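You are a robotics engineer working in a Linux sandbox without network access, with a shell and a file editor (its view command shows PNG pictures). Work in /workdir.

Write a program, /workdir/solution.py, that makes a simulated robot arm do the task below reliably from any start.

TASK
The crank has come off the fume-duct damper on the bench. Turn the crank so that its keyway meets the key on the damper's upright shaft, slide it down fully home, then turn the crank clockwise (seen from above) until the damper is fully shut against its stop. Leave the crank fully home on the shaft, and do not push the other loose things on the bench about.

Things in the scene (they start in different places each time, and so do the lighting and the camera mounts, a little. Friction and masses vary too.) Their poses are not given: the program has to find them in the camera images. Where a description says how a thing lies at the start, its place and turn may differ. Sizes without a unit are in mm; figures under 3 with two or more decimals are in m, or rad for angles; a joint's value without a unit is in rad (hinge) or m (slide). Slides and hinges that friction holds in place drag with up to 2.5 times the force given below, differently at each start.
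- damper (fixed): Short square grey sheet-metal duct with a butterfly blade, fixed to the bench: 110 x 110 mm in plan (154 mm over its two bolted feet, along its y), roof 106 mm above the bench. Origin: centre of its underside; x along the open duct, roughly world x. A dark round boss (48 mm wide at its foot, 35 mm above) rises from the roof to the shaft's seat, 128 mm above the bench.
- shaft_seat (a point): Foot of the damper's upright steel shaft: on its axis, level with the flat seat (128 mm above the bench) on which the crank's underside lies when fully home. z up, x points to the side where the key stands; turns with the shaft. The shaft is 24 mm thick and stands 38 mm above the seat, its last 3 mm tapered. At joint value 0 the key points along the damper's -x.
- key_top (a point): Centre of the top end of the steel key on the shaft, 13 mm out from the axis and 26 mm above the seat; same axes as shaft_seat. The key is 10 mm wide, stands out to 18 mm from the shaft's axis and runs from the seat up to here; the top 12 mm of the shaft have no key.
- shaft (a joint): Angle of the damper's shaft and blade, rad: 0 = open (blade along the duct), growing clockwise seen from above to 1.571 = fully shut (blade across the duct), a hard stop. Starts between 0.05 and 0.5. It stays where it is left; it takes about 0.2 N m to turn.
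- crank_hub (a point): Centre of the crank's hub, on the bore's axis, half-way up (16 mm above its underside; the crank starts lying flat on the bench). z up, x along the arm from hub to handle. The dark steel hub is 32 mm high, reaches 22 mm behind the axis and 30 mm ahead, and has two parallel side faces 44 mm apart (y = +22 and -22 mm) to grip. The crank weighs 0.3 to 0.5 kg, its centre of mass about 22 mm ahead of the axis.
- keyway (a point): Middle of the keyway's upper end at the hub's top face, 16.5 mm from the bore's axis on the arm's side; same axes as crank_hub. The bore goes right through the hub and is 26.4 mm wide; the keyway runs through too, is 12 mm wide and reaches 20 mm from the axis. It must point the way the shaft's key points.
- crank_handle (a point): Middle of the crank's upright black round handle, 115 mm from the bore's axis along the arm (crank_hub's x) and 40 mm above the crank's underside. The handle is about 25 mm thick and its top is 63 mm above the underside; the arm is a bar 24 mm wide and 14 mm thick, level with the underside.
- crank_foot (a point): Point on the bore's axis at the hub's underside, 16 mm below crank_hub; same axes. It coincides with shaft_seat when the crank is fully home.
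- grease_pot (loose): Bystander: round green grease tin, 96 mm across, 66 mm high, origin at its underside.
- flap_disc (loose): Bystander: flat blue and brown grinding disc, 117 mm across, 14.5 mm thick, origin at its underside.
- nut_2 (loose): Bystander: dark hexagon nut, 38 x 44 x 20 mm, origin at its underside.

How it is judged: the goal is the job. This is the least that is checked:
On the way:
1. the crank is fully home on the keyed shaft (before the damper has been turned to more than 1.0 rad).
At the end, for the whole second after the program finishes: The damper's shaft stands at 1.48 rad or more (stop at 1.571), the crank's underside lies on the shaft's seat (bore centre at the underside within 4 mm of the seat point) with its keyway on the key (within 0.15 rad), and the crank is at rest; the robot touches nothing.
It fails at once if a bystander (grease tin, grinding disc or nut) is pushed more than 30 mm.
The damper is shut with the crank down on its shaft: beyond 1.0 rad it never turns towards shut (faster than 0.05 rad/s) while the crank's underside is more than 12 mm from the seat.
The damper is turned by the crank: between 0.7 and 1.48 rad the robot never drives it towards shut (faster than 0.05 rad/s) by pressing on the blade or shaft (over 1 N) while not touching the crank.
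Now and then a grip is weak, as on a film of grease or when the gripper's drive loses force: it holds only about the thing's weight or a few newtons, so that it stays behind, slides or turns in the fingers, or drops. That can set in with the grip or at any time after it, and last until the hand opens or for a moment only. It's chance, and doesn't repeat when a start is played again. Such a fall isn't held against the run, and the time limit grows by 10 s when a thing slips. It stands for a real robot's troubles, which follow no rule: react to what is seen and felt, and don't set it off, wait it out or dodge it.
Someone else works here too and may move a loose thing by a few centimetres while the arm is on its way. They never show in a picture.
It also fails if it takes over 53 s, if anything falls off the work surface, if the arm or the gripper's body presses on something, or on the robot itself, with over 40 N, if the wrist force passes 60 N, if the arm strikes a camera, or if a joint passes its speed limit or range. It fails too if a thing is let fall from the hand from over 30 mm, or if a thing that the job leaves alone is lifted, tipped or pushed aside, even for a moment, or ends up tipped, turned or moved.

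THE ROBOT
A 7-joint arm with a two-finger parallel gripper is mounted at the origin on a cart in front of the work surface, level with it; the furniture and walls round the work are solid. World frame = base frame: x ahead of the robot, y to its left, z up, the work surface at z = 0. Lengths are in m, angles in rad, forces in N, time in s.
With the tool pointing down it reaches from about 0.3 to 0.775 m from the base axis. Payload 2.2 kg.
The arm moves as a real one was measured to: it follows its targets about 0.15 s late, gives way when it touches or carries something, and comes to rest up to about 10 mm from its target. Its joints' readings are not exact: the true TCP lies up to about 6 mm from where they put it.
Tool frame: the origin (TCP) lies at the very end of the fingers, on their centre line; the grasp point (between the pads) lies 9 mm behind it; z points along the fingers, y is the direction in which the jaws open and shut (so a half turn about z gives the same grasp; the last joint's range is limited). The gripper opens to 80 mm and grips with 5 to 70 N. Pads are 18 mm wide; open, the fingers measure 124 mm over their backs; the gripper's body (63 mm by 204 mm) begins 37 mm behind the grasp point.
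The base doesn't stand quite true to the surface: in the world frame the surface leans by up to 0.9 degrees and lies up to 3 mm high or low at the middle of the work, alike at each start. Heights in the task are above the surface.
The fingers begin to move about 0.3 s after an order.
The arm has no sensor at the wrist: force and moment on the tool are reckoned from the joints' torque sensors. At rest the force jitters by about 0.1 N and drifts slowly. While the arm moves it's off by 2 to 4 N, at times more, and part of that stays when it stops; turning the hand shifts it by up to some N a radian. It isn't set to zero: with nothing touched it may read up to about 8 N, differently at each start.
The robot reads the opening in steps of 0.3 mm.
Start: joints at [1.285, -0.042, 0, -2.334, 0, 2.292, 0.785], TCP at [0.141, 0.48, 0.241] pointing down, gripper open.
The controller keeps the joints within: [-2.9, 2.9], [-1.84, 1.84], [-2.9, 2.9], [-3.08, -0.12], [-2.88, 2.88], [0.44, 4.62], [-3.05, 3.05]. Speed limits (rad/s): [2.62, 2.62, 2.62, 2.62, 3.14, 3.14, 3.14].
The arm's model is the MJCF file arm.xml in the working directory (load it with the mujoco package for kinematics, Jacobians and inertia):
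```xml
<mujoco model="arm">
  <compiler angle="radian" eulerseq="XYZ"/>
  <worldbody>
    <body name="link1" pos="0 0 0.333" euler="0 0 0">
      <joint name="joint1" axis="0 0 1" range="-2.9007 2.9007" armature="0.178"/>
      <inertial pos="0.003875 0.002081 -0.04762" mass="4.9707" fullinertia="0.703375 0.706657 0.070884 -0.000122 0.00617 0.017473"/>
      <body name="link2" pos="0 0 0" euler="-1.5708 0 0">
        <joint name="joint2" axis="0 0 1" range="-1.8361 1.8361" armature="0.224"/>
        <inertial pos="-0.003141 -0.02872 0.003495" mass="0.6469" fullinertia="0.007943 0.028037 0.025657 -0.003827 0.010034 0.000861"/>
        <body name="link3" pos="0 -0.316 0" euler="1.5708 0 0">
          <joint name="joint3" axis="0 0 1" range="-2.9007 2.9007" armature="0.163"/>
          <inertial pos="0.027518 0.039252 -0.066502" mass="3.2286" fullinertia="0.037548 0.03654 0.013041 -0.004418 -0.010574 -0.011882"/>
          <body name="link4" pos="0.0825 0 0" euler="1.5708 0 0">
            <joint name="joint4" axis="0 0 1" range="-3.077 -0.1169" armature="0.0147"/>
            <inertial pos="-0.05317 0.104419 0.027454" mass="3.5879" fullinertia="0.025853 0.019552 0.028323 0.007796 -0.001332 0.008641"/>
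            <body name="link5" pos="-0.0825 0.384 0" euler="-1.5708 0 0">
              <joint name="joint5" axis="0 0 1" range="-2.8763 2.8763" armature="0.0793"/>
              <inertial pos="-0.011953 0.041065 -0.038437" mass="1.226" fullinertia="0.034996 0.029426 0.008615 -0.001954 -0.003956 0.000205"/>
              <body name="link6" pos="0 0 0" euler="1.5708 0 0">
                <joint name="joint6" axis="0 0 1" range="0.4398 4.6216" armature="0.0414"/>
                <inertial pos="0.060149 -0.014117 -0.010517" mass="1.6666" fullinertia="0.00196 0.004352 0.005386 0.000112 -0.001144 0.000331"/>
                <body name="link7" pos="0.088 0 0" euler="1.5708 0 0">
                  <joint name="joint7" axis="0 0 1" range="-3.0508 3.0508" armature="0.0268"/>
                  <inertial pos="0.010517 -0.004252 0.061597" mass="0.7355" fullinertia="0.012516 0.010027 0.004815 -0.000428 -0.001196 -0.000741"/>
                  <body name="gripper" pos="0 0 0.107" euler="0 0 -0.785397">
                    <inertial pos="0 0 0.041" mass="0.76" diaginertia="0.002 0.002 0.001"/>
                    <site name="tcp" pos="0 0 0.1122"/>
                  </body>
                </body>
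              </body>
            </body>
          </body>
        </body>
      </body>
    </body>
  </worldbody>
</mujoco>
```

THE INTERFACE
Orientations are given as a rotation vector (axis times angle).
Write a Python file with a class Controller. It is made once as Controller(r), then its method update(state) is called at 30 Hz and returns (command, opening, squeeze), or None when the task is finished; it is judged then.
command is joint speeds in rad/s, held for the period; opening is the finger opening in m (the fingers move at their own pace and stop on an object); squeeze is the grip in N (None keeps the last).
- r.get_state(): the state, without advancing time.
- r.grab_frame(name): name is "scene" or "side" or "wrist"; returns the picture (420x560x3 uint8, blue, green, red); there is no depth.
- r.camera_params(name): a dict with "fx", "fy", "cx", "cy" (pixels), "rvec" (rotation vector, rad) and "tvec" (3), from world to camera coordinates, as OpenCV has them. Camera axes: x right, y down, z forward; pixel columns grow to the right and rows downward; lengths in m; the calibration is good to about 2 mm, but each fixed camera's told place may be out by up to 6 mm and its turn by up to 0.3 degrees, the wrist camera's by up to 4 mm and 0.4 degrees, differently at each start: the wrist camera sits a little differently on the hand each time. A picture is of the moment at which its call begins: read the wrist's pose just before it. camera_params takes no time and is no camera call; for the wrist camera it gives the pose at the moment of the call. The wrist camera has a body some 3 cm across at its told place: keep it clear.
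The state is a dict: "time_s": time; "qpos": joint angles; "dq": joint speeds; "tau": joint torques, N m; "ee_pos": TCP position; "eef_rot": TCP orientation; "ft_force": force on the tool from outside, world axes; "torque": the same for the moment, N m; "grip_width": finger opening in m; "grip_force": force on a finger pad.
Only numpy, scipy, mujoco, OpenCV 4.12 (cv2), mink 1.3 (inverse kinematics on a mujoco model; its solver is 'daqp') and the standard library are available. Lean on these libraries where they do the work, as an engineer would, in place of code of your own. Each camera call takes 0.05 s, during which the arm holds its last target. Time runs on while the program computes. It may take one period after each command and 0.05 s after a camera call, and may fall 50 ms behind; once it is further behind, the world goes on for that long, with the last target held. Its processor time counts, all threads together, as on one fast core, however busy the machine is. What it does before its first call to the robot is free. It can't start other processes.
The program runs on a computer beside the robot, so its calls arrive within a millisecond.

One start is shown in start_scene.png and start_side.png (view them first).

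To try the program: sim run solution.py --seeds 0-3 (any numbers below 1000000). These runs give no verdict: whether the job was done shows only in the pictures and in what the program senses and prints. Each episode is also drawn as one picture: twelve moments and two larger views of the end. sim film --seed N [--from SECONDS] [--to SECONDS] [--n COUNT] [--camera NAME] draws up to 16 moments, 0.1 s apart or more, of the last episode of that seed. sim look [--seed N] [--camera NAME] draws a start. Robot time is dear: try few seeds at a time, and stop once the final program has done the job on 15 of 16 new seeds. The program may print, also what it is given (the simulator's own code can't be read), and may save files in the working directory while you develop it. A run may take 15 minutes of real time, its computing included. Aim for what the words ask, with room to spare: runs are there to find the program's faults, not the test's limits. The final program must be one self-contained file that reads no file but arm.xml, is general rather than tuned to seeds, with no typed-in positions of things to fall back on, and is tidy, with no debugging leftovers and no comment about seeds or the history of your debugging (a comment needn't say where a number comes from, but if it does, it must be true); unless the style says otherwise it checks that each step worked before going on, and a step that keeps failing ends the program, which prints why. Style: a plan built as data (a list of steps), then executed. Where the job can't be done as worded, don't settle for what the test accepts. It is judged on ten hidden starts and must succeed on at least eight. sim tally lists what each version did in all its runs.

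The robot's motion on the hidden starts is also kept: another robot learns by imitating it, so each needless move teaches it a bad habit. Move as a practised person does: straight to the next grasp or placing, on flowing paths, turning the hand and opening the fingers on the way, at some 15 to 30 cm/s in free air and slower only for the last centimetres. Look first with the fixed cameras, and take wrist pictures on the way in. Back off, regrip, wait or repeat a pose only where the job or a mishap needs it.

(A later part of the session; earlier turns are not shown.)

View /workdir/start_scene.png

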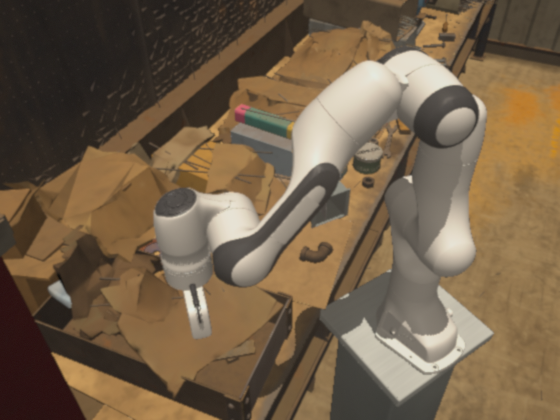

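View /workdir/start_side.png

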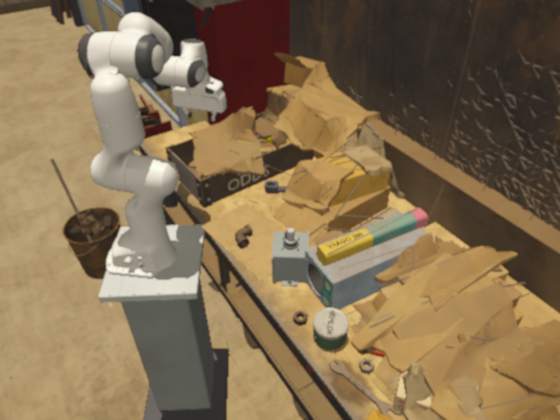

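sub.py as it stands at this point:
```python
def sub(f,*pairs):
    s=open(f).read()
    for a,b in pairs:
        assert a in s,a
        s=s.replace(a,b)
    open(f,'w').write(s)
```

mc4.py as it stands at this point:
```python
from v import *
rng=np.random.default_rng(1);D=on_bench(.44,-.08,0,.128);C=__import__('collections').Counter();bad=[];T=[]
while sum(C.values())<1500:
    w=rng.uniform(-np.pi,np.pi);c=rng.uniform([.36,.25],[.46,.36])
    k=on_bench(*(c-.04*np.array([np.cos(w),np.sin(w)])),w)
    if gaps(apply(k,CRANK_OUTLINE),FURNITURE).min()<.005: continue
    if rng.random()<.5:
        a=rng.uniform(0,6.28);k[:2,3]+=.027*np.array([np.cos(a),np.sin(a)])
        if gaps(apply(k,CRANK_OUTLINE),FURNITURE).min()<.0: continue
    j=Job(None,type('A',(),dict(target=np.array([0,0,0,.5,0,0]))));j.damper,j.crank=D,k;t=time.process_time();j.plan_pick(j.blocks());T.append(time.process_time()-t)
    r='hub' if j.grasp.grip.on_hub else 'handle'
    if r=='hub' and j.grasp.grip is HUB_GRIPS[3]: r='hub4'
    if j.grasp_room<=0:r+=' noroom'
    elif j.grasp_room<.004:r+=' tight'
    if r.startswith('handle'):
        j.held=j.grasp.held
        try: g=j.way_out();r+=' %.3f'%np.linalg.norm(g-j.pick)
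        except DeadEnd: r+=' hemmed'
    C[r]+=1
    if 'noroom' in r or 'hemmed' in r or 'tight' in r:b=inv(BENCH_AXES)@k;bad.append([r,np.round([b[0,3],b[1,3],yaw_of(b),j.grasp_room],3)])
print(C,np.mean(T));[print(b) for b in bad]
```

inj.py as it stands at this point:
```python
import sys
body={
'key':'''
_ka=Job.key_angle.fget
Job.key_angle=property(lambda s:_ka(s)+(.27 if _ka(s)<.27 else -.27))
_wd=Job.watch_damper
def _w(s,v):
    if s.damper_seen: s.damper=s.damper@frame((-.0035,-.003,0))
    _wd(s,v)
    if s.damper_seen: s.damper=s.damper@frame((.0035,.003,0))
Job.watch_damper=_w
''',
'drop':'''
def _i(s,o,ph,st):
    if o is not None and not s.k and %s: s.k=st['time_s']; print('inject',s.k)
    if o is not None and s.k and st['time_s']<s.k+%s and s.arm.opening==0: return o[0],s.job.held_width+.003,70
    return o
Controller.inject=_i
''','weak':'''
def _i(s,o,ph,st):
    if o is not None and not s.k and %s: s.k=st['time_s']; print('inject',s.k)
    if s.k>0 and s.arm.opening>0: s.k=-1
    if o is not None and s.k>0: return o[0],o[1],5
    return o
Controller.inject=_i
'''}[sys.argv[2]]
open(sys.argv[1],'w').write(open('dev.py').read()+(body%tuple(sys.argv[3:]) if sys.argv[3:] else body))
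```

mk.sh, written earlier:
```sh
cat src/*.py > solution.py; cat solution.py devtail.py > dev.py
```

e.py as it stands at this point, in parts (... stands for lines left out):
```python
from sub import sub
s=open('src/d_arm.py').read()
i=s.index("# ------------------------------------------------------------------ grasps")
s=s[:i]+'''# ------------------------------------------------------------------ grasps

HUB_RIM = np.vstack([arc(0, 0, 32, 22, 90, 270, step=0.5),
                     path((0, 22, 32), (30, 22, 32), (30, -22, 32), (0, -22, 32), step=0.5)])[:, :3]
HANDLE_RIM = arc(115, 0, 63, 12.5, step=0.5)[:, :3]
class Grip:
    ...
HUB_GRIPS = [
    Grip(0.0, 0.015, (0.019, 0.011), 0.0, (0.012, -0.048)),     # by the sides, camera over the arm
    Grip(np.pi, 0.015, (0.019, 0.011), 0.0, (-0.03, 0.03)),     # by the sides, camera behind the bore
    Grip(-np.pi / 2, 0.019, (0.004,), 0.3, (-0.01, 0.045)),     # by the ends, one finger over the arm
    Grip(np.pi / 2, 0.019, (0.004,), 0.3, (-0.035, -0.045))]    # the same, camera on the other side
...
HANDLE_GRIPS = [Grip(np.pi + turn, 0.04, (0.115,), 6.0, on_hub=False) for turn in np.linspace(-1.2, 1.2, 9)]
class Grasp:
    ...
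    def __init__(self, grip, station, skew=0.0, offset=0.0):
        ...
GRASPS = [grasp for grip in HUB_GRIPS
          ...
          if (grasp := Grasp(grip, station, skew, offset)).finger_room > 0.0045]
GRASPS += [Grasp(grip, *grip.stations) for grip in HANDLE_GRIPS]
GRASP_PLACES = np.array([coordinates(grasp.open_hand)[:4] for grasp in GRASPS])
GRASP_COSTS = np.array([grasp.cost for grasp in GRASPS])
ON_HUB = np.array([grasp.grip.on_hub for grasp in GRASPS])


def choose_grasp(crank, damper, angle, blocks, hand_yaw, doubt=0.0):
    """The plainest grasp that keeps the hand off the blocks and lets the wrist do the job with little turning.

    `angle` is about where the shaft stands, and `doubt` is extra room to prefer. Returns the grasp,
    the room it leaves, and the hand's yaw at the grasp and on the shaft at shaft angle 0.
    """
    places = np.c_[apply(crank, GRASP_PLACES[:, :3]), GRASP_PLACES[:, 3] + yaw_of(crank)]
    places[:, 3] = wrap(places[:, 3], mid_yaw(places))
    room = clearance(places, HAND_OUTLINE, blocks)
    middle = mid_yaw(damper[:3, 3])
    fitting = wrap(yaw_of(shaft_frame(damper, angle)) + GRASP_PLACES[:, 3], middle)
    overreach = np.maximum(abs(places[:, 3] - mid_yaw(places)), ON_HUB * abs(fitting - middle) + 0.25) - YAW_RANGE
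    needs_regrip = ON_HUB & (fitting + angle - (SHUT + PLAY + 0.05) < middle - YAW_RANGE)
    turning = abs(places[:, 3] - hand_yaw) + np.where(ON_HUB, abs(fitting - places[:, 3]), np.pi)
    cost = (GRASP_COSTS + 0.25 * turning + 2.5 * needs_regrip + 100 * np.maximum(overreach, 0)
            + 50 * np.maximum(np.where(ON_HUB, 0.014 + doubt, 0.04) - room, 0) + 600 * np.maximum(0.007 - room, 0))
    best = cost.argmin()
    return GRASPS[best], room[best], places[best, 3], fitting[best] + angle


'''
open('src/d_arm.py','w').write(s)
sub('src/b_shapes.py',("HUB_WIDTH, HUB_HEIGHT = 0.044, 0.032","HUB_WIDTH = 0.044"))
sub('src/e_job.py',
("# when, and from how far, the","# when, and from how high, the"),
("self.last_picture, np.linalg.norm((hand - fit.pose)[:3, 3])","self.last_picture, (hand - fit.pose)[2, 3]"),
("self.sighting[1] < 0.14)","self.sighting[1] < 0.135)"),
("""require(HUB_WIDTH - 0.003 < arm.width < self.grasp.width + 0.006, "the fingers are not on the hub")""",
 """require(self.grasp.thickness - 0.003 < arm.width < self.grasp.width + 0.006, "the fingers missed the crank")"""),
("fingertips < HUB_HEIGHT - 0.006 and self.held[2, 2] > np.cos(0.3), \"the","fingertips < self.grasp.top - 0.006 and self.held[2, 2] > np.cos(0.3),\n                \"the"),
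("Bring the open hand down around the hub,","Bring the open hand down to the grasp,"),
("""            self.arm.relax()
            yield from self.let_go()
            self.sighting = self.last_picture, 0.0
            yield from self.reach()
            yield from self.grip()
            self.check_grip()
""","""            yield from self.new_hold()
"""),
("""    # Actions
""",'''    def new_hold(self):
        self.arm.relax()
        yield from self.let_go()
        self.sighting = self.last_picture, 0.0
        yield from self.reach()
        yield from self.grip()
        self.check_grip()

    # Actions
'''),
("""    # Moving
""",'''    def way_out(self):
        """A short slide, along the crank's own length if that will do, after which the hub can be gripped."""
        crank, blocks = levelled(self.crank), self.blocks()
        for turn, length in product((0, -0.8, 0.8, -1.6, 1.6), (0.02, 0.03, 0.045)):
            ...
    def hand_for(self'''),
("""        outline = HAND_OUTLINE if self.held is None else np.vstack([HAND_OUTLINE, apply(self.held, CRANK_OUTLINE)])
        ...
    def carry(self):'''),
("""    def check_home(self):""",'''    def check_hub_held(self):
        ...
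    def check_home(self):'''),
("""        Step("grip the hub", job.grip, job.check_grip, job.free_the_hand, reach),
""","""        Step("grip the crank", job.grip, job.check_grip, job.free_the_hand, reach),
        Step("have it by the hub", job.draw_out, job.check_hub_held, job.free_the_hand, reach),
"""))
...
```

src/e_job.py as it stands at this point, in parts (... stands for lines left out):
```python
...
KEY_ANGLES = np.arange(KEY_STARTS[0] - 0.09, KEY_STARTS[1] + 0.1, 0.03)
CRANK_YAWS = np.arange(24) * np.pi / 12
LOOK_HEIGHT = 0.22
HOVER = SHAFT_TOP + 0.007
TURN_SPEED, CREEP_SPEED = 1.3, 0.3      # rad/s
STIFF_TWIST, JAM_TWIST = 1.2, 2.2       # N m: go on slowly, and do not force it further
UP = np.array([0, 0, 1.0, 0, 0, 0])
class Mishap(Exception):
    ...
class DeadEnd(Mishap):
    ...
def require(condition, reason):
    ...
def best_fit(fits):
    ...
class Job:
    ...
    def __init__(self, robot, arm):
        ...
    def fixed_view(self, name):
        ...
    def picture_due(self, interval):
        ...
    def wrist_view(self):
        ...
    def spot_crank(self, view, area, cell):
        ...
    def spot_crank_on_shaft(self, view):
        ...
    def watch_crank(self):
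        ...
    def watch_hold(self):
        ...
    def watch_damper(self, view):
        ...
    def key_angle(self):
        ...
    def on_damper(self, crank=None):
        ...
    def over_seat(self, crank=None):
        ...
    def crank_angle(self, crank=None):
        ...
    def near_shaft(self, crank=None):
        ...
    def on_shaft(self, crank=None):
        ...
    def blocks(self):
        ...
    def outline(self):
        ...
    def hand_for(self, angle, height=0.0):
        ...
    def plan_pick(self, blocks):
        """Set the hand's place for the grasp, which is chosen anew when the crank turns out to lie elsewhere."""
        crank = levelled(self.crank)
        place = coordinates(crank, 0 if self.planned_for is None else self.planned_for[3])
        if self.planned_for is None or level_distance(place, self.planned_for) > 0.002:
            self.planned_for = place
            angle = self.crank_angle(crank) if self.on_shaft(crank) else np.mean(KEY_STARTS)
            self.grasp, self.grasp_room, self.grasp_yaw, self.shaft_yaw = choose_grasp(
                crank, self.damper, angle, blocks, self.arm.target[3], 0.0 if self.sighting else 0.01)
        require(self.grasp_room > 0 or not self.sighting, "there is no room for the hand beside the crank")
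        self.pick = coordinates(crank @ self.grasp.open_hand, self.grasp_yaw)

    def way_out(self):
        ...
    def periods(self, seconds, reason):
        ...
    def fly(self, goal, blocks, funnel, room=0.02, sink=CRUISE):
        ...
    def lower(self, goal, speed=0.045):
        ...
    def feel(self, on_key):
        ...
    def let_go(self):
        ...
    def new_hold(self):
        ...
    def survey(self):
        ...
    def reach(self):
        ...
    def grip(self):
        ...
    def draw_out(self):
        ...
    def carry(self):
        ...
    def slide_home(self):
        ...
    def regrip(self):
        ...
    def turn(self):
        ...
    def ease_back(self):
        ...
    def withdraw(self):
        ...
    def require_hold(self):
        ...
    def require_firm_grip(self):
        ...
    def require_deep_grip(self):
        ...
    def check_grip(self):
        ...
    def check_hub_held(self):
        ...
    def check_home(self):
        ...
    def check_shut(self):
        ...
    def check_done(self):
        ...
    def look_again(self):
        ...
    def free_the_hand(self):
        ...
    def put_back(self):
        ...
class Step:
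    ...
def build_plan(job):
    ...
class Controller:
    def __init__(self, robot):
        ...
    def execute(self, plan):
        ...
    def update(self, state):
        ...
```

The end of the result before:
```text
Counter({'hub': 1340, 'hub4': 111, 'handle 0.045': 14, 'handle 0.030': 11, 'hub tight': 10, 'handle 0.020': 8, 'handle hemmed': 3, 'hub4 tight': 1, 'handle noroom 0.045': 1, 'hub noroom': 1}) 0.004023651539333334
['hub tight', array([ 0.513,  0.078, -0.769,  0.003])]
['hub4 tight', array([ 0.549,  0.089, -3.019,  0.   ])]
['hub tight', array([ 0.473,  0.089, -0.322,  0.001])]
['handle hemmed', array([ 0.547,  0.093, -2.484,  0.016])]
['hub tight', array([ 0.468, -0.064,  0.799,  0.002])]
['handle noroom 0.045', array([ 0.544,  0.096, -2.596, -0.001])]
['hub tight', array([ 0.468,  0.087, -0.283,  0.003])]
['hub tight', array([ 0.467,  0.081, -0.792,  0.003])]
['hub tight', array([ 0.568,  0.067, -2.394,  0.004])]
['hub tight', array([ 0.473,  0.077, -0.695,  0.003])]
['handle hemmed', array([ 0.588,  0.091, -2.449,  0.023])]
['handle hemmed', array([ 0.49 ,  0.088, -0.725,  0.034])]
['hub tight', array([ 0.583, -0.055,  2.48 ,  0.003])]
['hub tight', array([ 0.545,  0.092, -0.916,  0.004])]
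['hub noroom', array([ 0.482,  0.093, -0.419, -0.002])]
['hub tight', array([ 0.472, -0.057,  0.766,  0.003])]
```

```bash
cd /workdir && cat > e.py <<'E'
from sub import sub
sub('src/d_arm.py',("2.5 * needs_regrip","3.5 * needs_regrip"),("+ 600 * np.max","+ 900 * np.max"))
sub('src/e_job.py',("(0.02, 0.03, 0.045))","(0.02, 0.03, 0.045, 0.06))"))
E
python e.py && sh mk.sh && python mc4.py && sim run dev.py --seeds 63
```

```text
Counter({'hub': 1361, 'hub4': 90, 'handle 0.045': 15, 'handle 0.030': 11, 'handle 0.020': 9, 'handle 0.060': 8, 'hub tight': 2, 'hub4 tight': 1, 'handle noroom 0.060': 1, 'handle hemmed': 1, 'hub noroom': 1}) 0.004280287541333346
['hub4 tight', array([ 0.549,  0.089, -3.019,  0.   ])]
['hub tight', array([ 0.473,  0.089, -0.322,  0.001])]
['handle noroom 0.060', array([ 0.544,  0.096, -2.596, -0.001])]
['hub tight', array([ 0.468,  0.087, -0.283,  0.003])]
['handle hemmed', array([ 0.49 ,  0.088, -0.725,  0.034])]
['hub noroom', array([ 0.482,  0.093, -0.419, -0.002])]
seed 63: ran (26.64 s, 0.26 s of it while the program computed)
  peaks (forces smoothed over 0.04 s; joint_speed as a share of its limit): {'wrist_N': 8.97, 'joint_speed': 0.65}; upsets: ['crank was moved 30 mm at 3.1 s']
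  printed:
      0.2 s  done: look over the bench
       0.2 grip 12 [ 0.115 -0.     0.04  -1.942] w 0.0250 room 0.0455 [ 0.42   0.385 -0.008 -1.755]
       1.3 grip 0 [0.018 0.002 0.015 0.48 ] w 0.0537 room 0.0120 [ 0.425  0.375 -0.009 -1.75 ]
       3.0 grip 0 [0.015 0.01  0.015 0.36 ] w 0.0512 room 0.0075 [ 0.427  0.374 -0.006 -1.749]
       3.3 grip 12 [ 0.115 -0.     0.04  -1.942] w 0.0250 room 0.0404 [ 0.397  0.377 -0.008 -1.746]
      7.5 s  done: reach for the crank
      8.6 s  done: grip the crank
       9.8 grip 0 [0.018 0.002 0.015 0.48 ] w 0.0537 room 0.0138 [ 0.392  0.348 -0.007 -1.769]
       12.6 grip 0 [0.016 0.007 0.015 0.36 ] w 0.0512 room 0.0074 [ 0.394  0.348 -0.006 -1.762]
     15.2 s  done: have it by the hub
     20.1 s  done: carry the crank to the shaft
     21.4 s  done: slide the crank home
     21.4 s  done: have a hold that will finish the turn
     23.6 s  done: turn the damper shut
     24.0 s  done: centre the keyway on the key
     25.2 s  done: let go and withdraw
    The damper is shut. The crank's foot is 2.2 mm from the seat and its keyway points to 1.61 rad, as the camera sees it.
    d/r_1799226438.199.pkl mount 0.98 [ 1.9 -3.1  0.2] key 0.133 ptp 90 end [ 0.7 -1.6  1.3] 1.613 max 1.740 feel 0
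seed 63 drawn, picture: /workdir/pics/film_45_63.png
1 run
```

```bash
cd /workdir && python show.py t -1 2.5 16 7 | cut -c1-110; python show.py p -1 6 15 8 >/dev/null
```

View /workdir/m.png

```text
2.53 reach    [0.38  0.326 0.228 1.007] sh [-1  0  0 13 -8  8] F [-1 -2 -1] Mz -0.38 w 80.0 g 0 
2.82 reach    [0.39  0.333 0.228 0.529] sh [-1  0  0 14 -5  5] F [-2 -3  0] Mz -0.65 w 80.0 g 0 
3.10 reach    [0.399 0.339 0.215 0.05 ] sh [ 0  0 -3 17  0  0] F [-2 -2  0] Mz -0.44 w 80.0 g 0 
3.38 reach    [ 0.41   0.346  0.183 -0.426] sh [-1 -1 -1 18  2 -2] F [-2 -2 -1] Mz -0.32 w 80.0 g 0 
3.67 reach    [ 0.42   0.35   0.157 -0.823] sh [ 0  0  1 -4  7 -8] F [-4 -2 -2] Mz -0.28 w 80.0 g 0 
3.95 reach    [ 0.424  0.352  0.178 -0.983] sh [  0   0   9 -15  11 -12] F [-3 -2  0] Mz -0.04 w 80.0 g 0 
4.23 reach    [ 0.424  0.351  0.23  -1.003] sh [ 1  1  2  1  6 -5] F [-2 -1  1] Mz -0.02 w 80.0 g 0 
4.52 reach    [ 0.422  0.349  0.252 -0.918] sh [  2   1   1 -23   4  -2] F [-4 -3 -1] Mz -0.03 w 80.0 g 0 
4.80 reach    [ 0.416  0.342  0.256 -0.522] sh [  2  -1   0 -16   8  -6] F [-3 -1  0] Mz -0.29 w 80.0 g 0 
5.08 reach    [ 0.41   0.329  0.256 -0.052] sh [  1   0  -1 -13  11 -11] F [-3 -1  1] Mz -0.35 w 80.0 g 0 
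5.37 reach    [0.405 0.318 0.256 0.424] sh [  1   0  -1 -15   9  -9] F [-1  0 -1] Mz -0.10 w 80.0 g 0 
5.65 reach    [0.399 0.306 0.255 0.9  ] sh [  1   0   0 -17   5  -5] F [-1  0  0] Mz -0.11 w 80.0 g 0 
5.93 reach    [0.393 0.295 0.236 1.376] sh [  1   0  -3 -18  -3   4] F [-2  0  0] Mz 0.04 w 80.0 g 0 
6.22 reach    [0.387 0.284 0.201 1.852] sh [  0   0  -5 -18  -9  10] F [-2  0  0] Mz 0.16 w 80.0 g 0 
6.50 reach    [0.382 0.275 0.159 2.261] sh [ -1  -1  -4   0 -10  10] F [-3  0 -1] Mz 0.32 w 80.0 g 0 
6.78 reach    [0.379 0.27  0.119 2.492] sh [ -2  -1  -3  10 -11   8] F [-3  2  0] Mz 0.57 w 80.0 g 0 
7.07 reach    [0.376 0.267 0.078 2.573] sh [-2 -1 -2  8 -8  5] F [-2  1  0] Mz 0.39 w 80.0 g 0 
7.35 reach    [0.375 0.266 0.051 2.593] sh [ 0 -1  1  1 -4  3] F [-3  0 -1] Mz 0.46 w 80.0 g 0 
7.63 grip     [0.374 0.265 0.037 2.597] sh [ 0  0  1 -4  1 -2] F [-3  0 -1] Mz 0.36 w 80.0 g 0 
7.87 grip     [0.374 0.265 0.034 2.598] sh [ 1  1  1 -7  2 -4] F [-2  0  0] Mz 0.29 w 80.0 g 0 
8.10 grip     [0.374 0.265 0.035 2.595] sh [ 0  1  0 -5  1 -2] F [-2  0  0] Mz 0.34 w 64.3 g 0 
8.33 grip     [0.374 0.265 0.035 2.593] sh [ 0  1  0 -3  1 -2] F [-2  0  0] Mz 0.29 w 41.0 g 0 
8.57 grip     [0.374 0.265 0.035 2.593] sh [ 0  0  0 -4  1 -1] F [-2  0  1] Mz 0.30 w 25.0 g 70 
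8.85 draw_out [0.374 0.264 0.035 2.593] sh [ 0  0  0 -3  1 -1] F [-2  3  5] Mz 0.33 w 25.0 g 70 seat [ -41.   
9.08 draw_out [0.371 0.247 0.035 2.584] sh [-1 -3  0  6  3 -2] F [-2  2  3] Mz 0.33 w 25.0 g 70 seat [ -43.   
9.37 let_go   [0.37  0.236 0.035 2.583] sh [-1  1  0  6  1  0] F [-3  1  3] Mz 0.48 w 25.0 g 70 
9.60 let_go   [0.37  0.236 0.035 2.583] sh [ 1  3  0 -1 -1  1] F [-2  1  1] Mz 0.49 w 26.2 g 1 
9.88 reach    [0.37  0.236 0.035 2.584] sh [ 1  3  0 -1 -1  1] F [-3  1  0] Mz 0.55 w 52.4 g 0 
10.17 reach    [0.369 0.237 0.047 2.587] sh [ 1  1 10 -5  6 -6] F [-3  1 -2] Mz 0.48 w 78.6 g 0 
10.45 reach    [0.371 0.24  0.115 2.581] sh [ 0 -1  6  1 11 -8] F [-3  1 -1] Mz 0.53 w 80.0 g 0 
10.73 reach    [0.369 0.24  0.183 2.58 ] sh [ 1 -1 -1  2  3  3] F [-2  0  0] Mz 0.35 w 80.0 g 0 
11.02 reach    [0.37  0.24  0.218 2.579] sh [ 0 -1 -2  2 -3  9] F [-3 -1  0] Mz 0.42 w 80.0 g 0 
11.30 reach    [0.373 0.245 0.232 2.358] sh [-2 -1 -2 21 -8 10] F [-2  0 -1] Mz 0.20 w 80.0 g 0 
11.58 reach    [0.374 0.255 0.235 1.912] sh [ -1  -1  -5   0 -10  13] F [-1 -1  0] Mz -0.12 w 80.0 g 0 
11.87 reach    [0.377 0.267 0.232 1.436] sh [-1 -1 -3  0 -7  9] F [-2 -1 -1] Mz -0.27 w 80.0 g 0 
12.15 reach    [0.379 0.278 0.231 0.958] sh [-1  0 -2  2 -4  6] F [-2 -2  0] Mz -0.53 w 80.0 g 0 
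12.43 reach    [0.382 0.289 0.23  0.481] sh [ 0  0 -1  3 -3  4] F [ 0 -1  0] Mz -0.17 w 80.0 g 0 
12.72 reach    [0.384 0.3   0.215 0.004] sh [ 0  0 -4  4  2 -2] F [-3 -1 -1] Mz -0.64 w 80.0 g 0 
13.00 reach    [ 0.389  0.312  0.182 -0.473] sh [-1 -1 -2  5  2 -3] F [-3 -2 -1] Mz -0.37 w 80.0 g 0 
13.28 reach    [ 0.394  0.321  0.144 -0.93 ] sh [-1 -1 -3 -2  0 -2] F [-2 -3 -1] Mz 0.05 w 80.0 g 0 
13.57 reach    [ 0.397  0.327  0.103 -1.235] sh [-1  0 -1 -8  0 -4] F [-3 -2 -2] Mz 0.16 w 80.0 g 0 
13.85 reach    [ 0.397  0.329  0.063 -1.369] sh [-2  0 -2 -4 -1 -5] F [-4 -2  0] Mz 0.04 w 80.0 g 0 
14.13 reach    [ 0.396  0.33   0.031 -1.405] sh [ 0  0  1  2  1 -6] F [-4 -2 -1] Mz 0.08 w 80.0 g 0 
14.42 grip     [ 0.395  0.329  0.014 -1.41 ] sh [ 1  1  1  3  3 -6] F [-3  0 -1] Mz -0.03 w 80.0 g 0 
14.65 grip     [ 0.394  0.329  0.008 -1.409] sh [ 1  1  1  2  4 -4] F [-4 -1 -1] Mz 0.07 w 80.0 g 0 
14.88 grip     [ 0.394  0.33   0.008 -1.408] sh [ 1  1  0  0  2 -2] F [-3 -1  0] Mz 0.11 w 67.5 g 0 
15.12 grip     [ 0.394  0.33   0.008 -1.407] sh [ 1  0  0  0  1 -1] F [-3 -1  0] Mz 0.08 w 49.5 g 65 
15.40 carry    [ 0.394  0.33   0.008 -1.407] sh [ 1  0  1  0  1 -1] F [-2 -1  0] Mz 0.07 w 49.2 g 65 seat [ -3
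15.68 carry    [ 0.392  0.328  0.036 -1.407] sh [  3   2  20   0  13 -12] F [-3 -2 -6] Mz 0.22 w 49.2 g 65 sea
15.92 carry    [ 0.393  0.327  0.102 -1.301] sh [  3  -1   7 -33  15  -8] F [-4 -2 -7] Mz 0.22 w 49.5 g 65 sea
```

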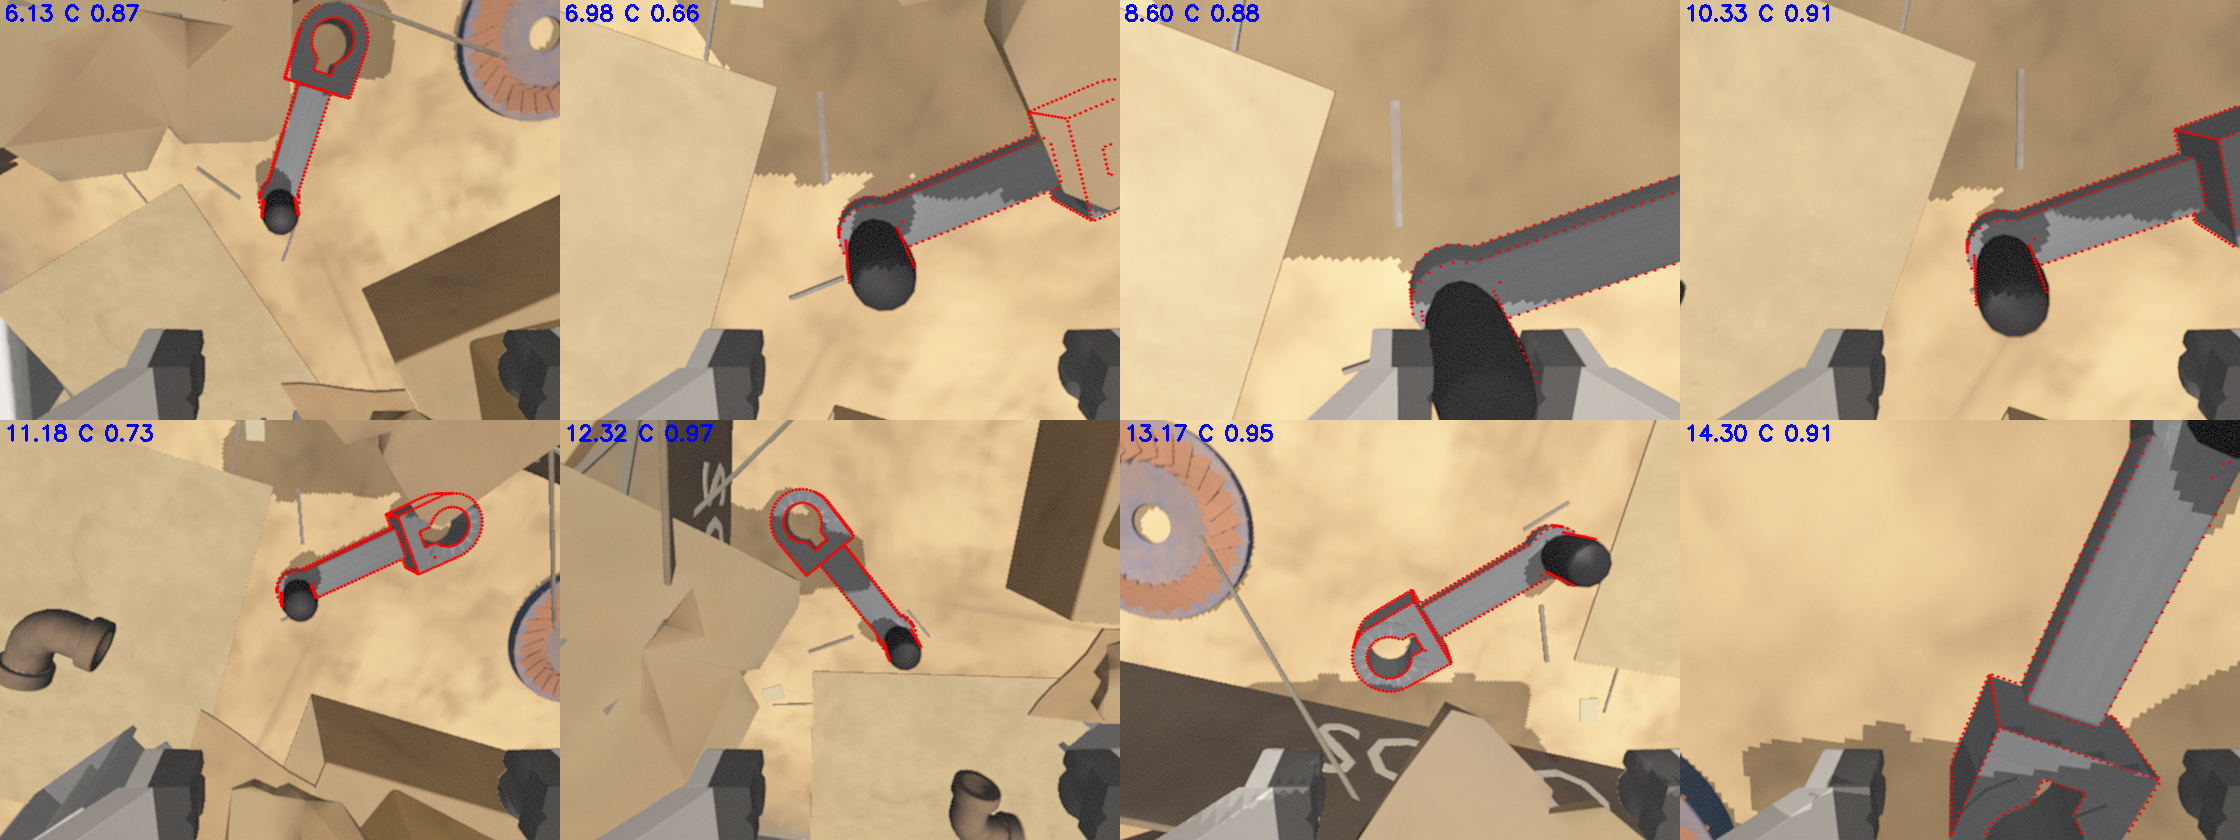

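```bash
cd /workdir && cat > e.py <<'E'
from sub import sub
sub('src/d_arm.py',("hand_yaw, doubt=0.0):","hand_yaw, rough=False):"),
("""    `angle` is about where the shaft stands, and `doubt` is extra room to prefer. Returns the grasp,
    the room it leaves, and the hand's yaw at the grasp and on the shaft at shaft angle 0.""",
"""    `angle` is about where the shaft stands. While the crank's place is only `rough`, it aims for a roomy hub grasp.
    Returns the grasp, the room it leaves, and the hand's yaw at the grasp and on the shaft at shaft angle 0."""),
("""    cost = (GRASP_COSTS""","""    wanted_room = np.where(ON_HUB, 0.024, np.inf) if rough else np.where(ON_HUB, 0.014, 0.04)
    cost = (GRASP_COSTS"""),
("np.maximum(np.where(ON_HUB, 0.014 + doubt, 0.04) - room, 0)","np.maximum(wanted_room - room, 0)"))
sub('src/e_job.py',("self.arm.target[3], 0.0 if self.sighting else 0.01)","self.arm.target[3], rough=not self.sighting)"),
("""        if self.planned_for is None or level_distance(place, self.planned_for) > 0.002:
""","""        if self.planned_for is None or level_distance(place, self.planned_for) > 0.002:
"""))
E
python e.py && sh mk.sh && python inj.py t2.py weak "ph=='carry' and s.arm.actual[2]>0.15" && sim run t2.py --seeds 65
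```

```text
seed 65: ran (18.45 s, 0.1 s of it while the program computed)
  peaks (forces smoothed over 0.04 s; joint_speed as a share of its limit): {'wrist_N': 9.51, 'joint_speed': 0.43}; upsets: ['crank was moved 23 mm at 2.2 s']
  printed:
      0.2 s  done: look over the bench
       1.4 grip 2 [ 0.004  0.     0.019 -1.571] w 0.0520 room 0.0469 [ 0.491  0.317 -0.006 -2.521]
      3.5 s  done: reach for the crank
      4.3 s  done: grip the crank
      4.3 s  done: have it by the hub
    inject 5.2
      5.2 s  could not carry the crank to the shaft: the grip is weak
      7.6 s  done: reach for the crank
      8.3 s  done: grip the crank
      8.3 s  done: have it by the hub
     12.3 s  done: carry the crank to the shaft
     13.7 s  done: slide the crank home
     13.7 s  done: have a hold that will finish the turn
     15.5 s  done: turn the damper shut
     15.9 s  done: centre the keyway on the key
     17.1 s  done: let go and withdraw
    The damper is shut. The crank's foot is 2.9 mm from the seat and its keyway points to 1.59 rad, as the camera sees it.
    d/r_1799226538.675.pkl mount 0.99 [ 1.9 -3.1 -2.5] key 0.465 ptp 46 end [-0.3 -2.8  0.6] 1.592 max 1.736 feel 0
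seed 65 drawn, picture: /workdir/pics/film_46_65.png
1 run
```

```bash
cd /workdir && python show.py t -1 5 8 4 | cut -c1-110; cat > e.py <<'E'
from sub import sub
sub('src/e_job.py',("            self.planned_for = place\n","            self.planned_for = place if self.sighting else None\n"))
E
python e.py; sh mk.sh
```

```text
5.02 carry    [0.489 0.308 0.099 2.139] sh [  4  -1   7 -12  13 -15] F [ 2 -1 -7] Mz -0.01 w 51.2 g 70 seat [ 
5.20 carry    [0.487 0.292 0.151 2.105] sh [  2   1   2 -14  11  -8] F [ 2 -1 -4] Mz 0.06 w 51.2 g 70 seat [  
5.33 put_back [0.483 0.285 0.176 2.085] sh [  3   1   2 -12  10  -6] F [ 0 -3 -2] Mz -0.02 w 52.1 g 5 seat [  
5.47 put_back [0.488 0.289 0.177 2.097] sh [ -2  -1 -10  -8  -9  19] F [ 0 -2 -3] Mz -0.11 w 52.1 g 5 seat [ 1
5.60 put_back [0.495 0.302 0.151 2.122] sh [ -5   0 -14   5 -16  27] F [ 2 -2 -3] Mz -0.05 w 52.1 g 5 seat [ 1
5.73 put_back [0.501 0.319 0.114 2.151] sh [ -5  -1  -5   9 -12  22] F [ 2  0 -6] Mz 0.01 w 52.1 g 5 seat [ 19
5.87 put_back [0.504 0.331 0.079 2.171] sh [-5 -3  3  9 -7 14] F [ 1  0 -7] Mz -0.03 w 52.1 g 5 seat [ 20.2 43
6.00 put_back [0.504 0.334 0.055 2.181] sh [-4 -3  5  8 -3  7] F [ 2 -1 -7] Mz -0.12 w 52.1 g 5 seat [ 19.8 44
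6.13 lower    [0.503 0.334 0.042 2.186] sh [-2 -1  3  6  1  1] F [ 1 -1 -5] Mz -0.06 w 52.1 g 5 seat [ 18.9 44
6.27 lower    [0.502 0.333 0.034 2.188] sh [ 0  1  1  4  3 -3] F [ 2 -1 -5] Mz 0.02 w 52.1 g 5 seat [  17.3  4
6.40 lower    [0.501 0.332 0.03  2.189] sh [ 0  1  0  3  4 -4] F [ 1 -1 -5] Mz -0.02 w 52.1 g 5 seat [  16.6  
6.53 lower    [0.5   0.332 0.025 2.189] sh [ 1  1 -2  3  4 -4] F [ 0  0 -5] Mz 0.04 w 52.1 g 5 seat [  16.3  4
6.67 lower    [0.5   0.332 0.02  2.19 ] sh [ 1  1 -1  3  4 -5] F [ 1  0 -5] Mz 0.06 w 52.1 g 5 seat [  16.   4
6.80 lower    [0.5   0.332 0.015 2.19 ] sh [ 1  1 -1  3  4 -5] F [ 2  0 -5] Mz 0.00 w 52.1 g 5 seat [  15.9  4
6.93 lower    [0.5   0.332 0.013 2.19 ] sh [ 1  1 -2  3  3 -5] F [ 0  0 -4] Mz 0.02 w 52.1 g 5 seat [  16.3  4
7.07 let_go   [0.5   0.332 0.013 2.19 ] sh [ 1  1 -2  3  3 -5] F [ 0  0 -3] Mz 0.04 w 51.2 g 70 
7.20 let_go   [0.5   0.332 0.013 2.19 ] sh [ 0  0 -1  1  1 -2] F [ 1  0 -3] Mz 0.00 w 51.2 g 70 
7.33 let_go   [0.5   0.332 0.013 2.19 ] sh [0 0 0 0 0 0] F [ 0  0 -1] Mz 0.01 w 54.7 g 0 
7.47 reach    [0.501 0.333 0.014 2.19 ] sh [ 0  0 -1  0 -1  1] F [ 0  0 -1] Mz 0.01 w 66.9 g 0 
7.65 grip     [0.501 0.333 0.015 2.19 ] sh [ 0  0 -1  0 -1  1] F [ 0  0 -1] Mz -0.01 w 79.4 g 0 
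7.78 grip     [0.501 0.332 0.017 2.19 ] sh [0 0 0 0 0 0] F [ 0 -1 -2] Mz -0.08 w 80.0 g 0 
7.92 grip     [0.501 0.333 0.017 2.19 ] sh [ 0  0 -1 -1  2 -2] F [ 0  0 -2] Mz -0.01 w 78.9 g 0
```

```bash
cd /workdir && awk 'length>120{print FILENAME": "FNR}' solution.py; md5sum solution.py; sim run solution.py --seeds 200-205 | grep -vE "done: (look|reach|grip|carry|slide|have|turn|centre)|printed:|drawn"
```

```text
76be21de5e7b955fad2a8d800786ba32  solution.py
seed 200: ran (13.42 s, 0.1 s of it while the program computed)
  peaks (forces smoothed over 0.04 s; joint_speed as a share of its limit): {'wrist_N': 11.93, 'joint_speed': 0.56}
     12.1 s  done: let go and withdraw
    The damper is shut. The crank's foot is 3.1 mm from the seat and its keyway points to 1.60 rad, as the camera sees it.
seed 201: ran (13.0 s, 0.1 s of it while the program computed)
  peaks (forces smoothed over 0.04 s; joint_speed as a share of its limit): {'wrist_N': 10.08, 'joint_speed': 0.46}
     11.7 s  done: let go and withdraw
    The damper is shut. The crank's foot is 2.3 mm from the seat and its keyway points to 1.59 rad, as the camera sees it.
seed 202: ran (15.52 s, 0.11 s of it while the program computed)
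  peaks (forces smoothed over 0.04 s; joint_speed as a share of its limit): {'wrist_N': 7.46, 'joint_speed': 0.61}
     14.2 s  done: let go and withdraw
    The damper is shut. The crank's foot is 1.8 mm from the seat and its keyway points to 1.58 rad, as the camera sees it.
seed 203: ran (13.51 s, 0.11 s of it while the program computed)
  peaks (forces smoothed over 0.04 s; joint_speed as a share of its limit): {'wrist_N': 9.97, 'joint_speed': 0.5}; upsets: ['crank was moved 23 mm at 1.9 s']
     12.2 s  done: let go and withdraw
    The damper is shut. The crank's foot is 2.6 mm from the seat and its keyway points to 1.60 rad, as the camera sees it.
seed 204: ran (13.13 s, 0.1 s of it while the program computed)
  peaks (forces smoothed over 0.04 s; joint_speed as a share of its limit): {'wrist_N': 9.32, 'joint_speed': 0.43}
     11.8 s  done: let go and withdraw
    The damper is shut. The crank's foot is 2.3 mm from the seat and its keyway points to 1.59 rad, as the camera sees it.
seed 205: ran (14.89 s, 0.09 s of it while the program computed)
  peaks (forces smoothed over 0.04 s; joint_speed as a share of its limit): {'wrist_N': 9.88, 'joint_speed': 0.62}; upsets: ['crank was moved 21 mm at 1.6 s']
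     13.5 s  done: let go and withdraw
    The damper is shut. The crank's foot is 2.4 mm from the seat and its keyway points to 1.60 rad, as the camera sees it.
6 run
```

```bash
cd /workdir && sim run solution.py --seeds 206-210 | grep -vE "done: (look|reach|grip|carry|slide|have|turn|centre)|printed:|drawn"
```

```text
seed 206: ran (13.51 s, 0.11 s of it while the program computed)
  peaks (forces smoothed over 0.04 s; joint_speed as a share of its limit): {'wrist_N': 9.92, 'joint_speed': 0.5}; upsets: ['crank was moved 22 mm at 1.8 s']
     12.2 s  done: let go and withdraw
    The damper is shut. The crank's foot is 3.1 mm from the seat and its keyway points to 1.61 rad, as the camera sees it.
seed 207: ran (13.17 s, 0.1 s of it while the program computed)
  peaks (forces smoothed over 0.04 s; joint_speed as a share of its limit): {'wrist_N': 9.86, 'joint_speed': 0.5}; upsets: ['crank was moved 16 mm at 1.2 s']
     11.8 s  done: let go and withdraw
    The damper is shut. The crank's foot is 2.2 mm from the seat and its keyway points to 1.58 rad, as the camera sees it.
seed 208: ran (15.37 s, 0.12 s of it while the program computed)
  peaks (forces smoothed over 0.04 s; joint_speed as a share of its limit): {'wrist_N': 7.83, 'joint_speed': 0.63}
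     14.0 s  done: let go and withdraw
    The damper is shut. The crank's foot is 2.3 mm from the seat and its keyway points to 1.60 rad, as the camera sees it.
seed 209: ran (14.78 s, 0.12 s of it while the program computed)
  peaks (forces smoothed over 0.04 s; joint_speed as a share of its limit): {'wrist_N': 9.21, 'joint_speed': 0.61}
     13.4 s  done: let go and withdraw
    The damper is shut. The crank's foot is 2.8 mm from the seat and its keyway points to 1.59 rad, as the camera sees it.
seed 210: ran (17.76 s, 0.09 s of it while the program computed)
  peaks (forces smoothed over 0.04 s; joint_speed as a share of its limit): {'wrist_N': 8.95, 'joint_speed': 0.63}; upsets: ['crank was moved 23 mm at 1.8 s']
     16.4 s  done: let go and withdraw
    The damper is shut. The crank's foot is 1.8 mm from the seat and its keyway points to 1.59 rad, as the camera sees it.
5 run
```

```bash
cd /workdir && sim run solution.py --seeds 211-215 | grep -vE "done: (look|reach|grip|carry|slide|have|turn|centre)|printed:|drawn"; python - <<'E'
import cv2,glob,numpy as np
ims=[]
for s in range(200,216):
    im=cv2.imread(glob.glob(f'pics/film_*_{s}.png')[0])[675:,:600];im=(255*(im/255.)**.7).astype('u1');im=cv2.resize(im,(480,360));cv2.putText(im,str(s),(380,30),0,1,(255,0,0),2);ims.append(im)
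cv2.imwrite('m.png',np.vstack([np.hstack(ims[i:i+4]) for i in range(0,16,4)]))
E
```

View /workdir/m.png

```text
seed 211: ran (15.6 s, 0.1 s of it while the program computed)
  peaks (forces smoothed over 0.04 s; joint_speed as a share of its limit): {'wrist_N': 12.35, 'joint_speed': 0.66}; upsets: ['crank was moved 22 mm at 1.8 s']
     14.2 s  done: let go and withdraw
    The damper is shut. The crank's foot is 2.4 mm from the seat and its keyway points to 1.60 rad, as the camera sees it.
seed 212: ran (14.62 s, 0.1 s of it while the program computed)
  peaks (forces smoothed over 0.04 s; joint_speed as a share of its limit): {'wrist_N': 9.03, 'joint_speed': 0.63}
     13.3 s  done: let go and withdraw
    The damper is shut. The crank's foot is 2.9 mm from the seat and its keyway points to 1.58 rad, as the camera sees it.
seed 213: ran (13.42 s, 0.11 s of it while the program computed)
  peaks (forces smoothed over 0.04 s; joint_speed as a share of its limit): {'wrist_N': 7.81, 'joint_speed': 0.51}
     12.1 s  done: let go and withdraw
    The damper is shut. The crank's foot is 2.4 mm from the seat and its keyway points to 1.61 rad, as the camera sees it.
seed 214: ran (13.67 s, 0.1 s of it while the program computed)
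  peaks (forces smoothed over 0.04 s; joint_speed as a share of its limit): {'wrist_N': 9.69, 'joint_speed': 0.58}; upsets: ['crank was moved 24 mm at 1.6 s']
     12.3 s  done: let go and withdraw
    The damper is shut. The crank's foot is 2.3 mm from the seat and its keyway points to 1.59 rad, as the camera sees it.
seed 215: ran (15.42 s, 0.1 s of it while the program computed)
  peaks (forces smoothed over 0.04 s; joint_speed as a share of its limit): {'wrist_N': 11.09, 'joint_speed': 0.6}; upsets: ['crank was moved 25 mm at 1.3 s']
     14.1 s  done: let go and withdraw
    The damper is shut. The crank's foot is 2.4 mm from the seat and its keyway points to 1.60 rad, as the camera sees it.
5 run
```

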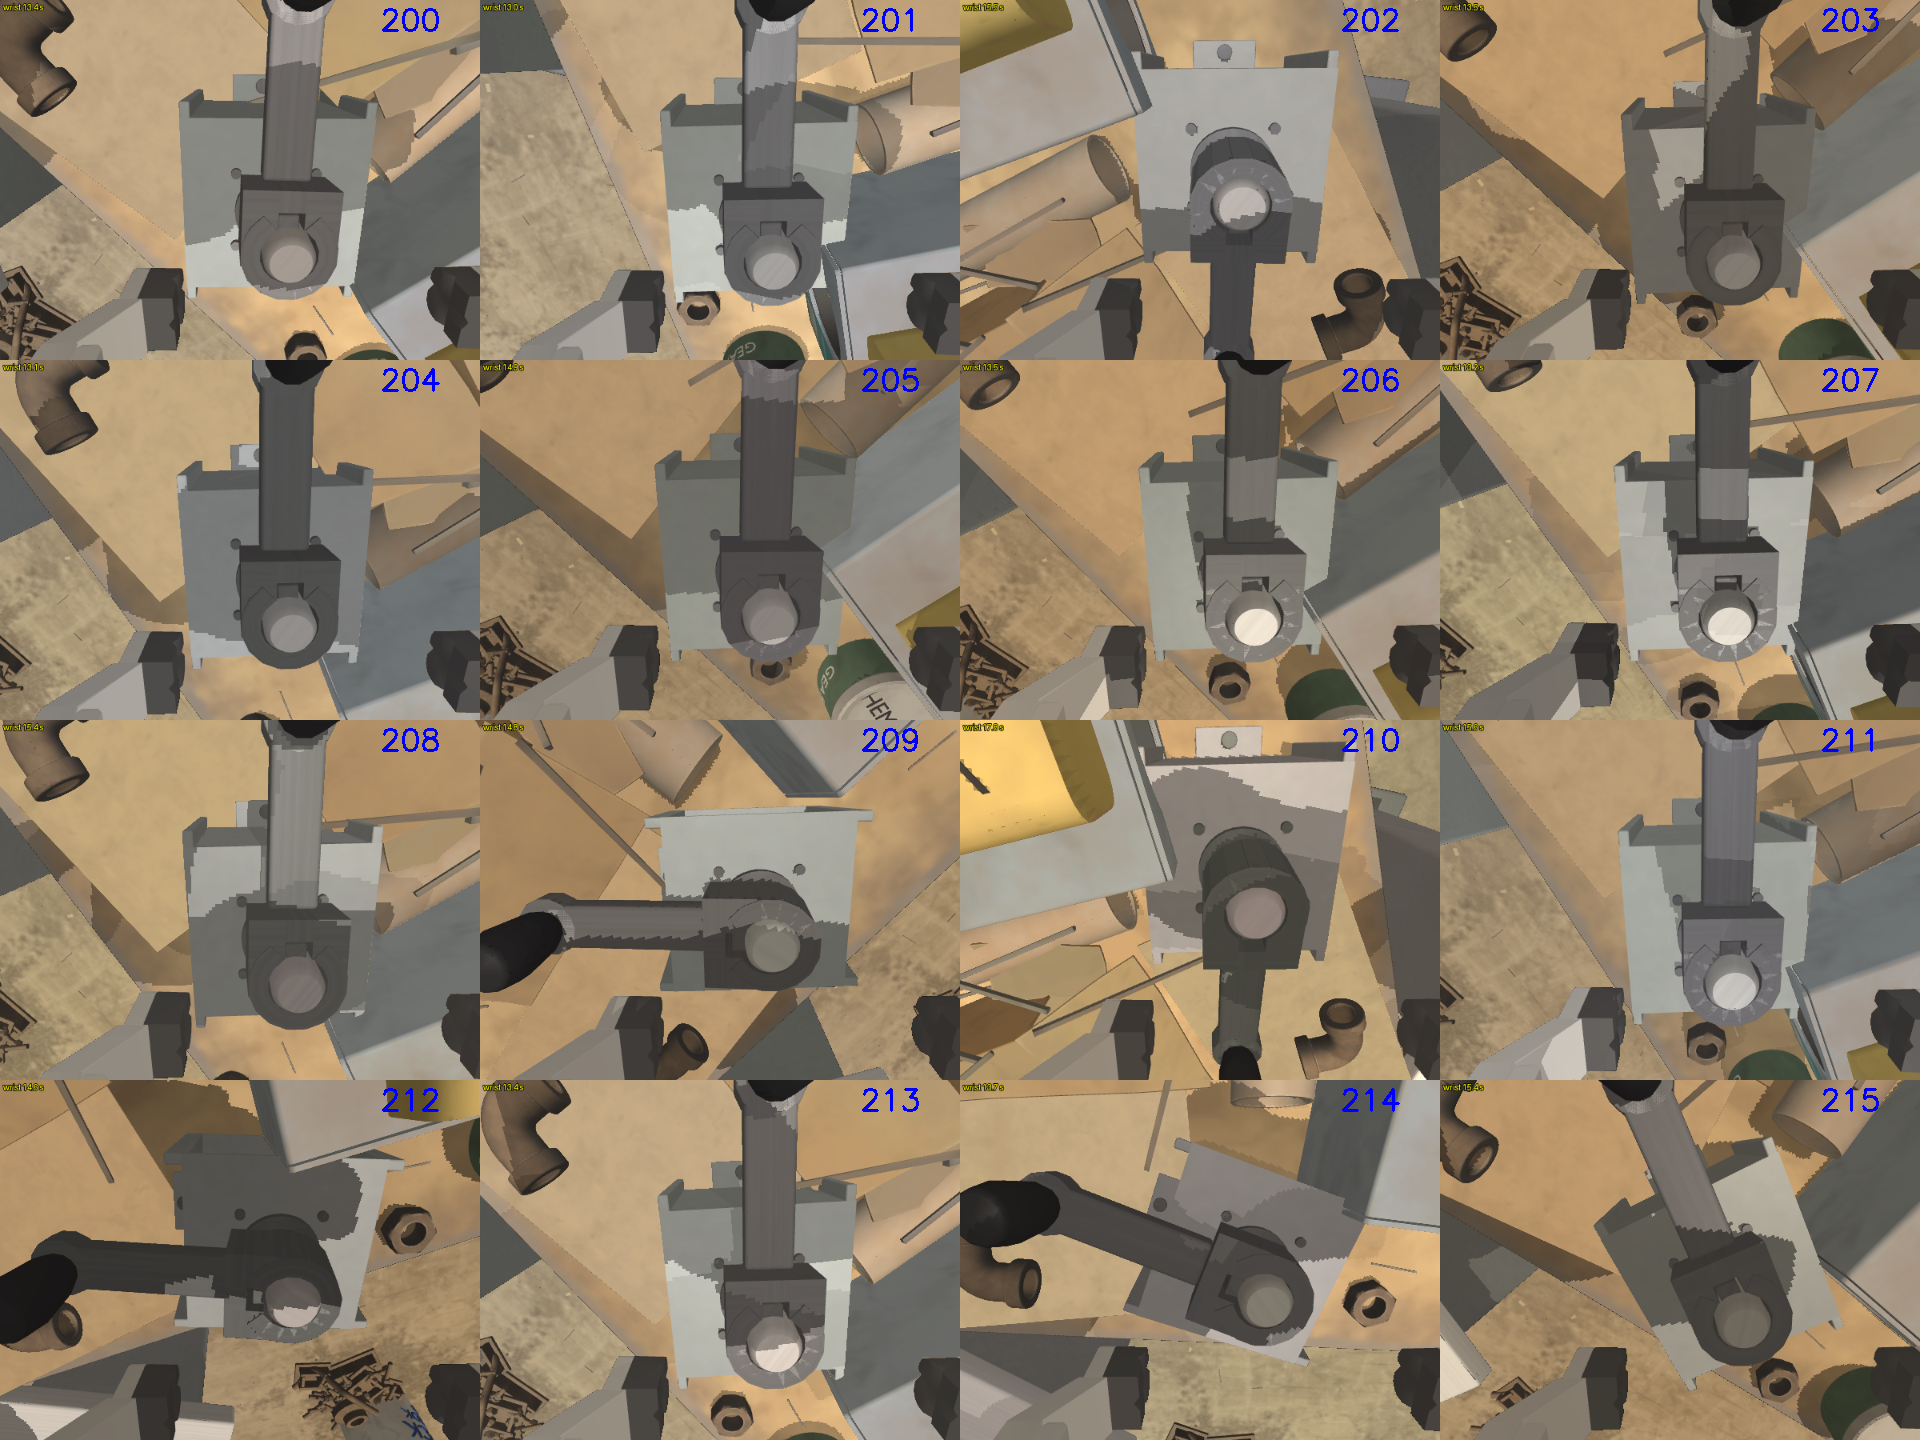

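```bash
cd /workdir && sim tally; md5sum solution.py; python - <<'E'
import re,collections,ast
s=open('solution.py').read();c=collections.Counter(re.findall(r'[A-Za-z_]\w*',s));names=set()
for n in ast.walk(ast.parse(s)):
    if isinstance(n,ast.Name) and isinstance(n.ctx,ast.Store):names.add(n.id)
    if isinstance(n,(ast.FunctionDef,ast.ClassDef)):names.add(n.name)
    if isinstance(n,ast.Attribute) and isinstance(n.ctx,ast.Store):names.add(n.attr)
    if isinstance(n,ast.alias):names.add(n.asname or n.name)
print([n for n in names if c[n]<2],re.findall(r'(?i)seed|debug|open\(|\w+\.xml',s))
E
mkdir -p dev && mv $(ls *.py | grep -v '^solution.py$') mk.sh src d m*.png o.png dev/ ; ls
```

```text
versions 1-12: 24 runs
version 13, dev.py: 1 runs, on seeds 14; peak wrist force 12 N, highest fall 0 mm, largest shift of a thing to be left alone 0 mm
version 14, t1.py: 1 runs, on seeds 61; peak wrist force 8 N, highest fall 165 mm, largest shift of a thing to be left alone 0 mm
version 15, t2.py: 1 runs, on seeds 62; peak wrist force 2 N, highest fall 0 mm, largest shift of a thing to be left alone 0 mm
version 16, dev.py: 1 runs, on seeds 62; peak wrist force 9 N, highest fall 0 mm, largest shift of a thing to be left alone 0 mm
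version 17, solution.py: 10 runs, on seeds 100-109; peak wrist force 16 N, highest fall 0 mm, largest shift of a thing to be left alone 5 mm
version 18, dev.py: 3 runs, on seeds 101-103; peak wrist force 16 N, highest fall 0 mm, largest shift of a thing to be left alone 0 mm
version 19, dev.py: 1 runs, on seeds 106; peak wrist force 16 N, highest fall 0 mm, largest shift of a thing to be left alone 0 mm
version 20, t2.py: 1 runs, on seeds 63; peak wrist force 4 N, highest fall 0 mm, largest shift of a thing to be left alone 0 mm
version 21, t1.py: 1 runs, on seeds 64; peak wrist force 9 N, highest fall 24 mm, largest shift of a thing to be left alone 0 mm
version 22, dev.py: 1 runs, on seeds 63; peak wrist force 9 N, highest fall 0 mm, largest shift of a thing to be left alone 0 mm
version 23, t2.py: 1 runs, on seeds 65; peak wrist force 10 N, highest fall 0 mm, largest shift of a thing to be left alone 0 mm
version 24, solution.py as it stands: 16 runs, on seeds 200-215; peak wrist force 12 N, highest fall 0 mm, largest shift of a thing to be left alone 0 mm
76be21de5e7b955fad2a8d800786ba32  solution.py
[] ['arm.xml']
arm.xml
dev
pics
solution.py
start_scene.png
start_side.png
```

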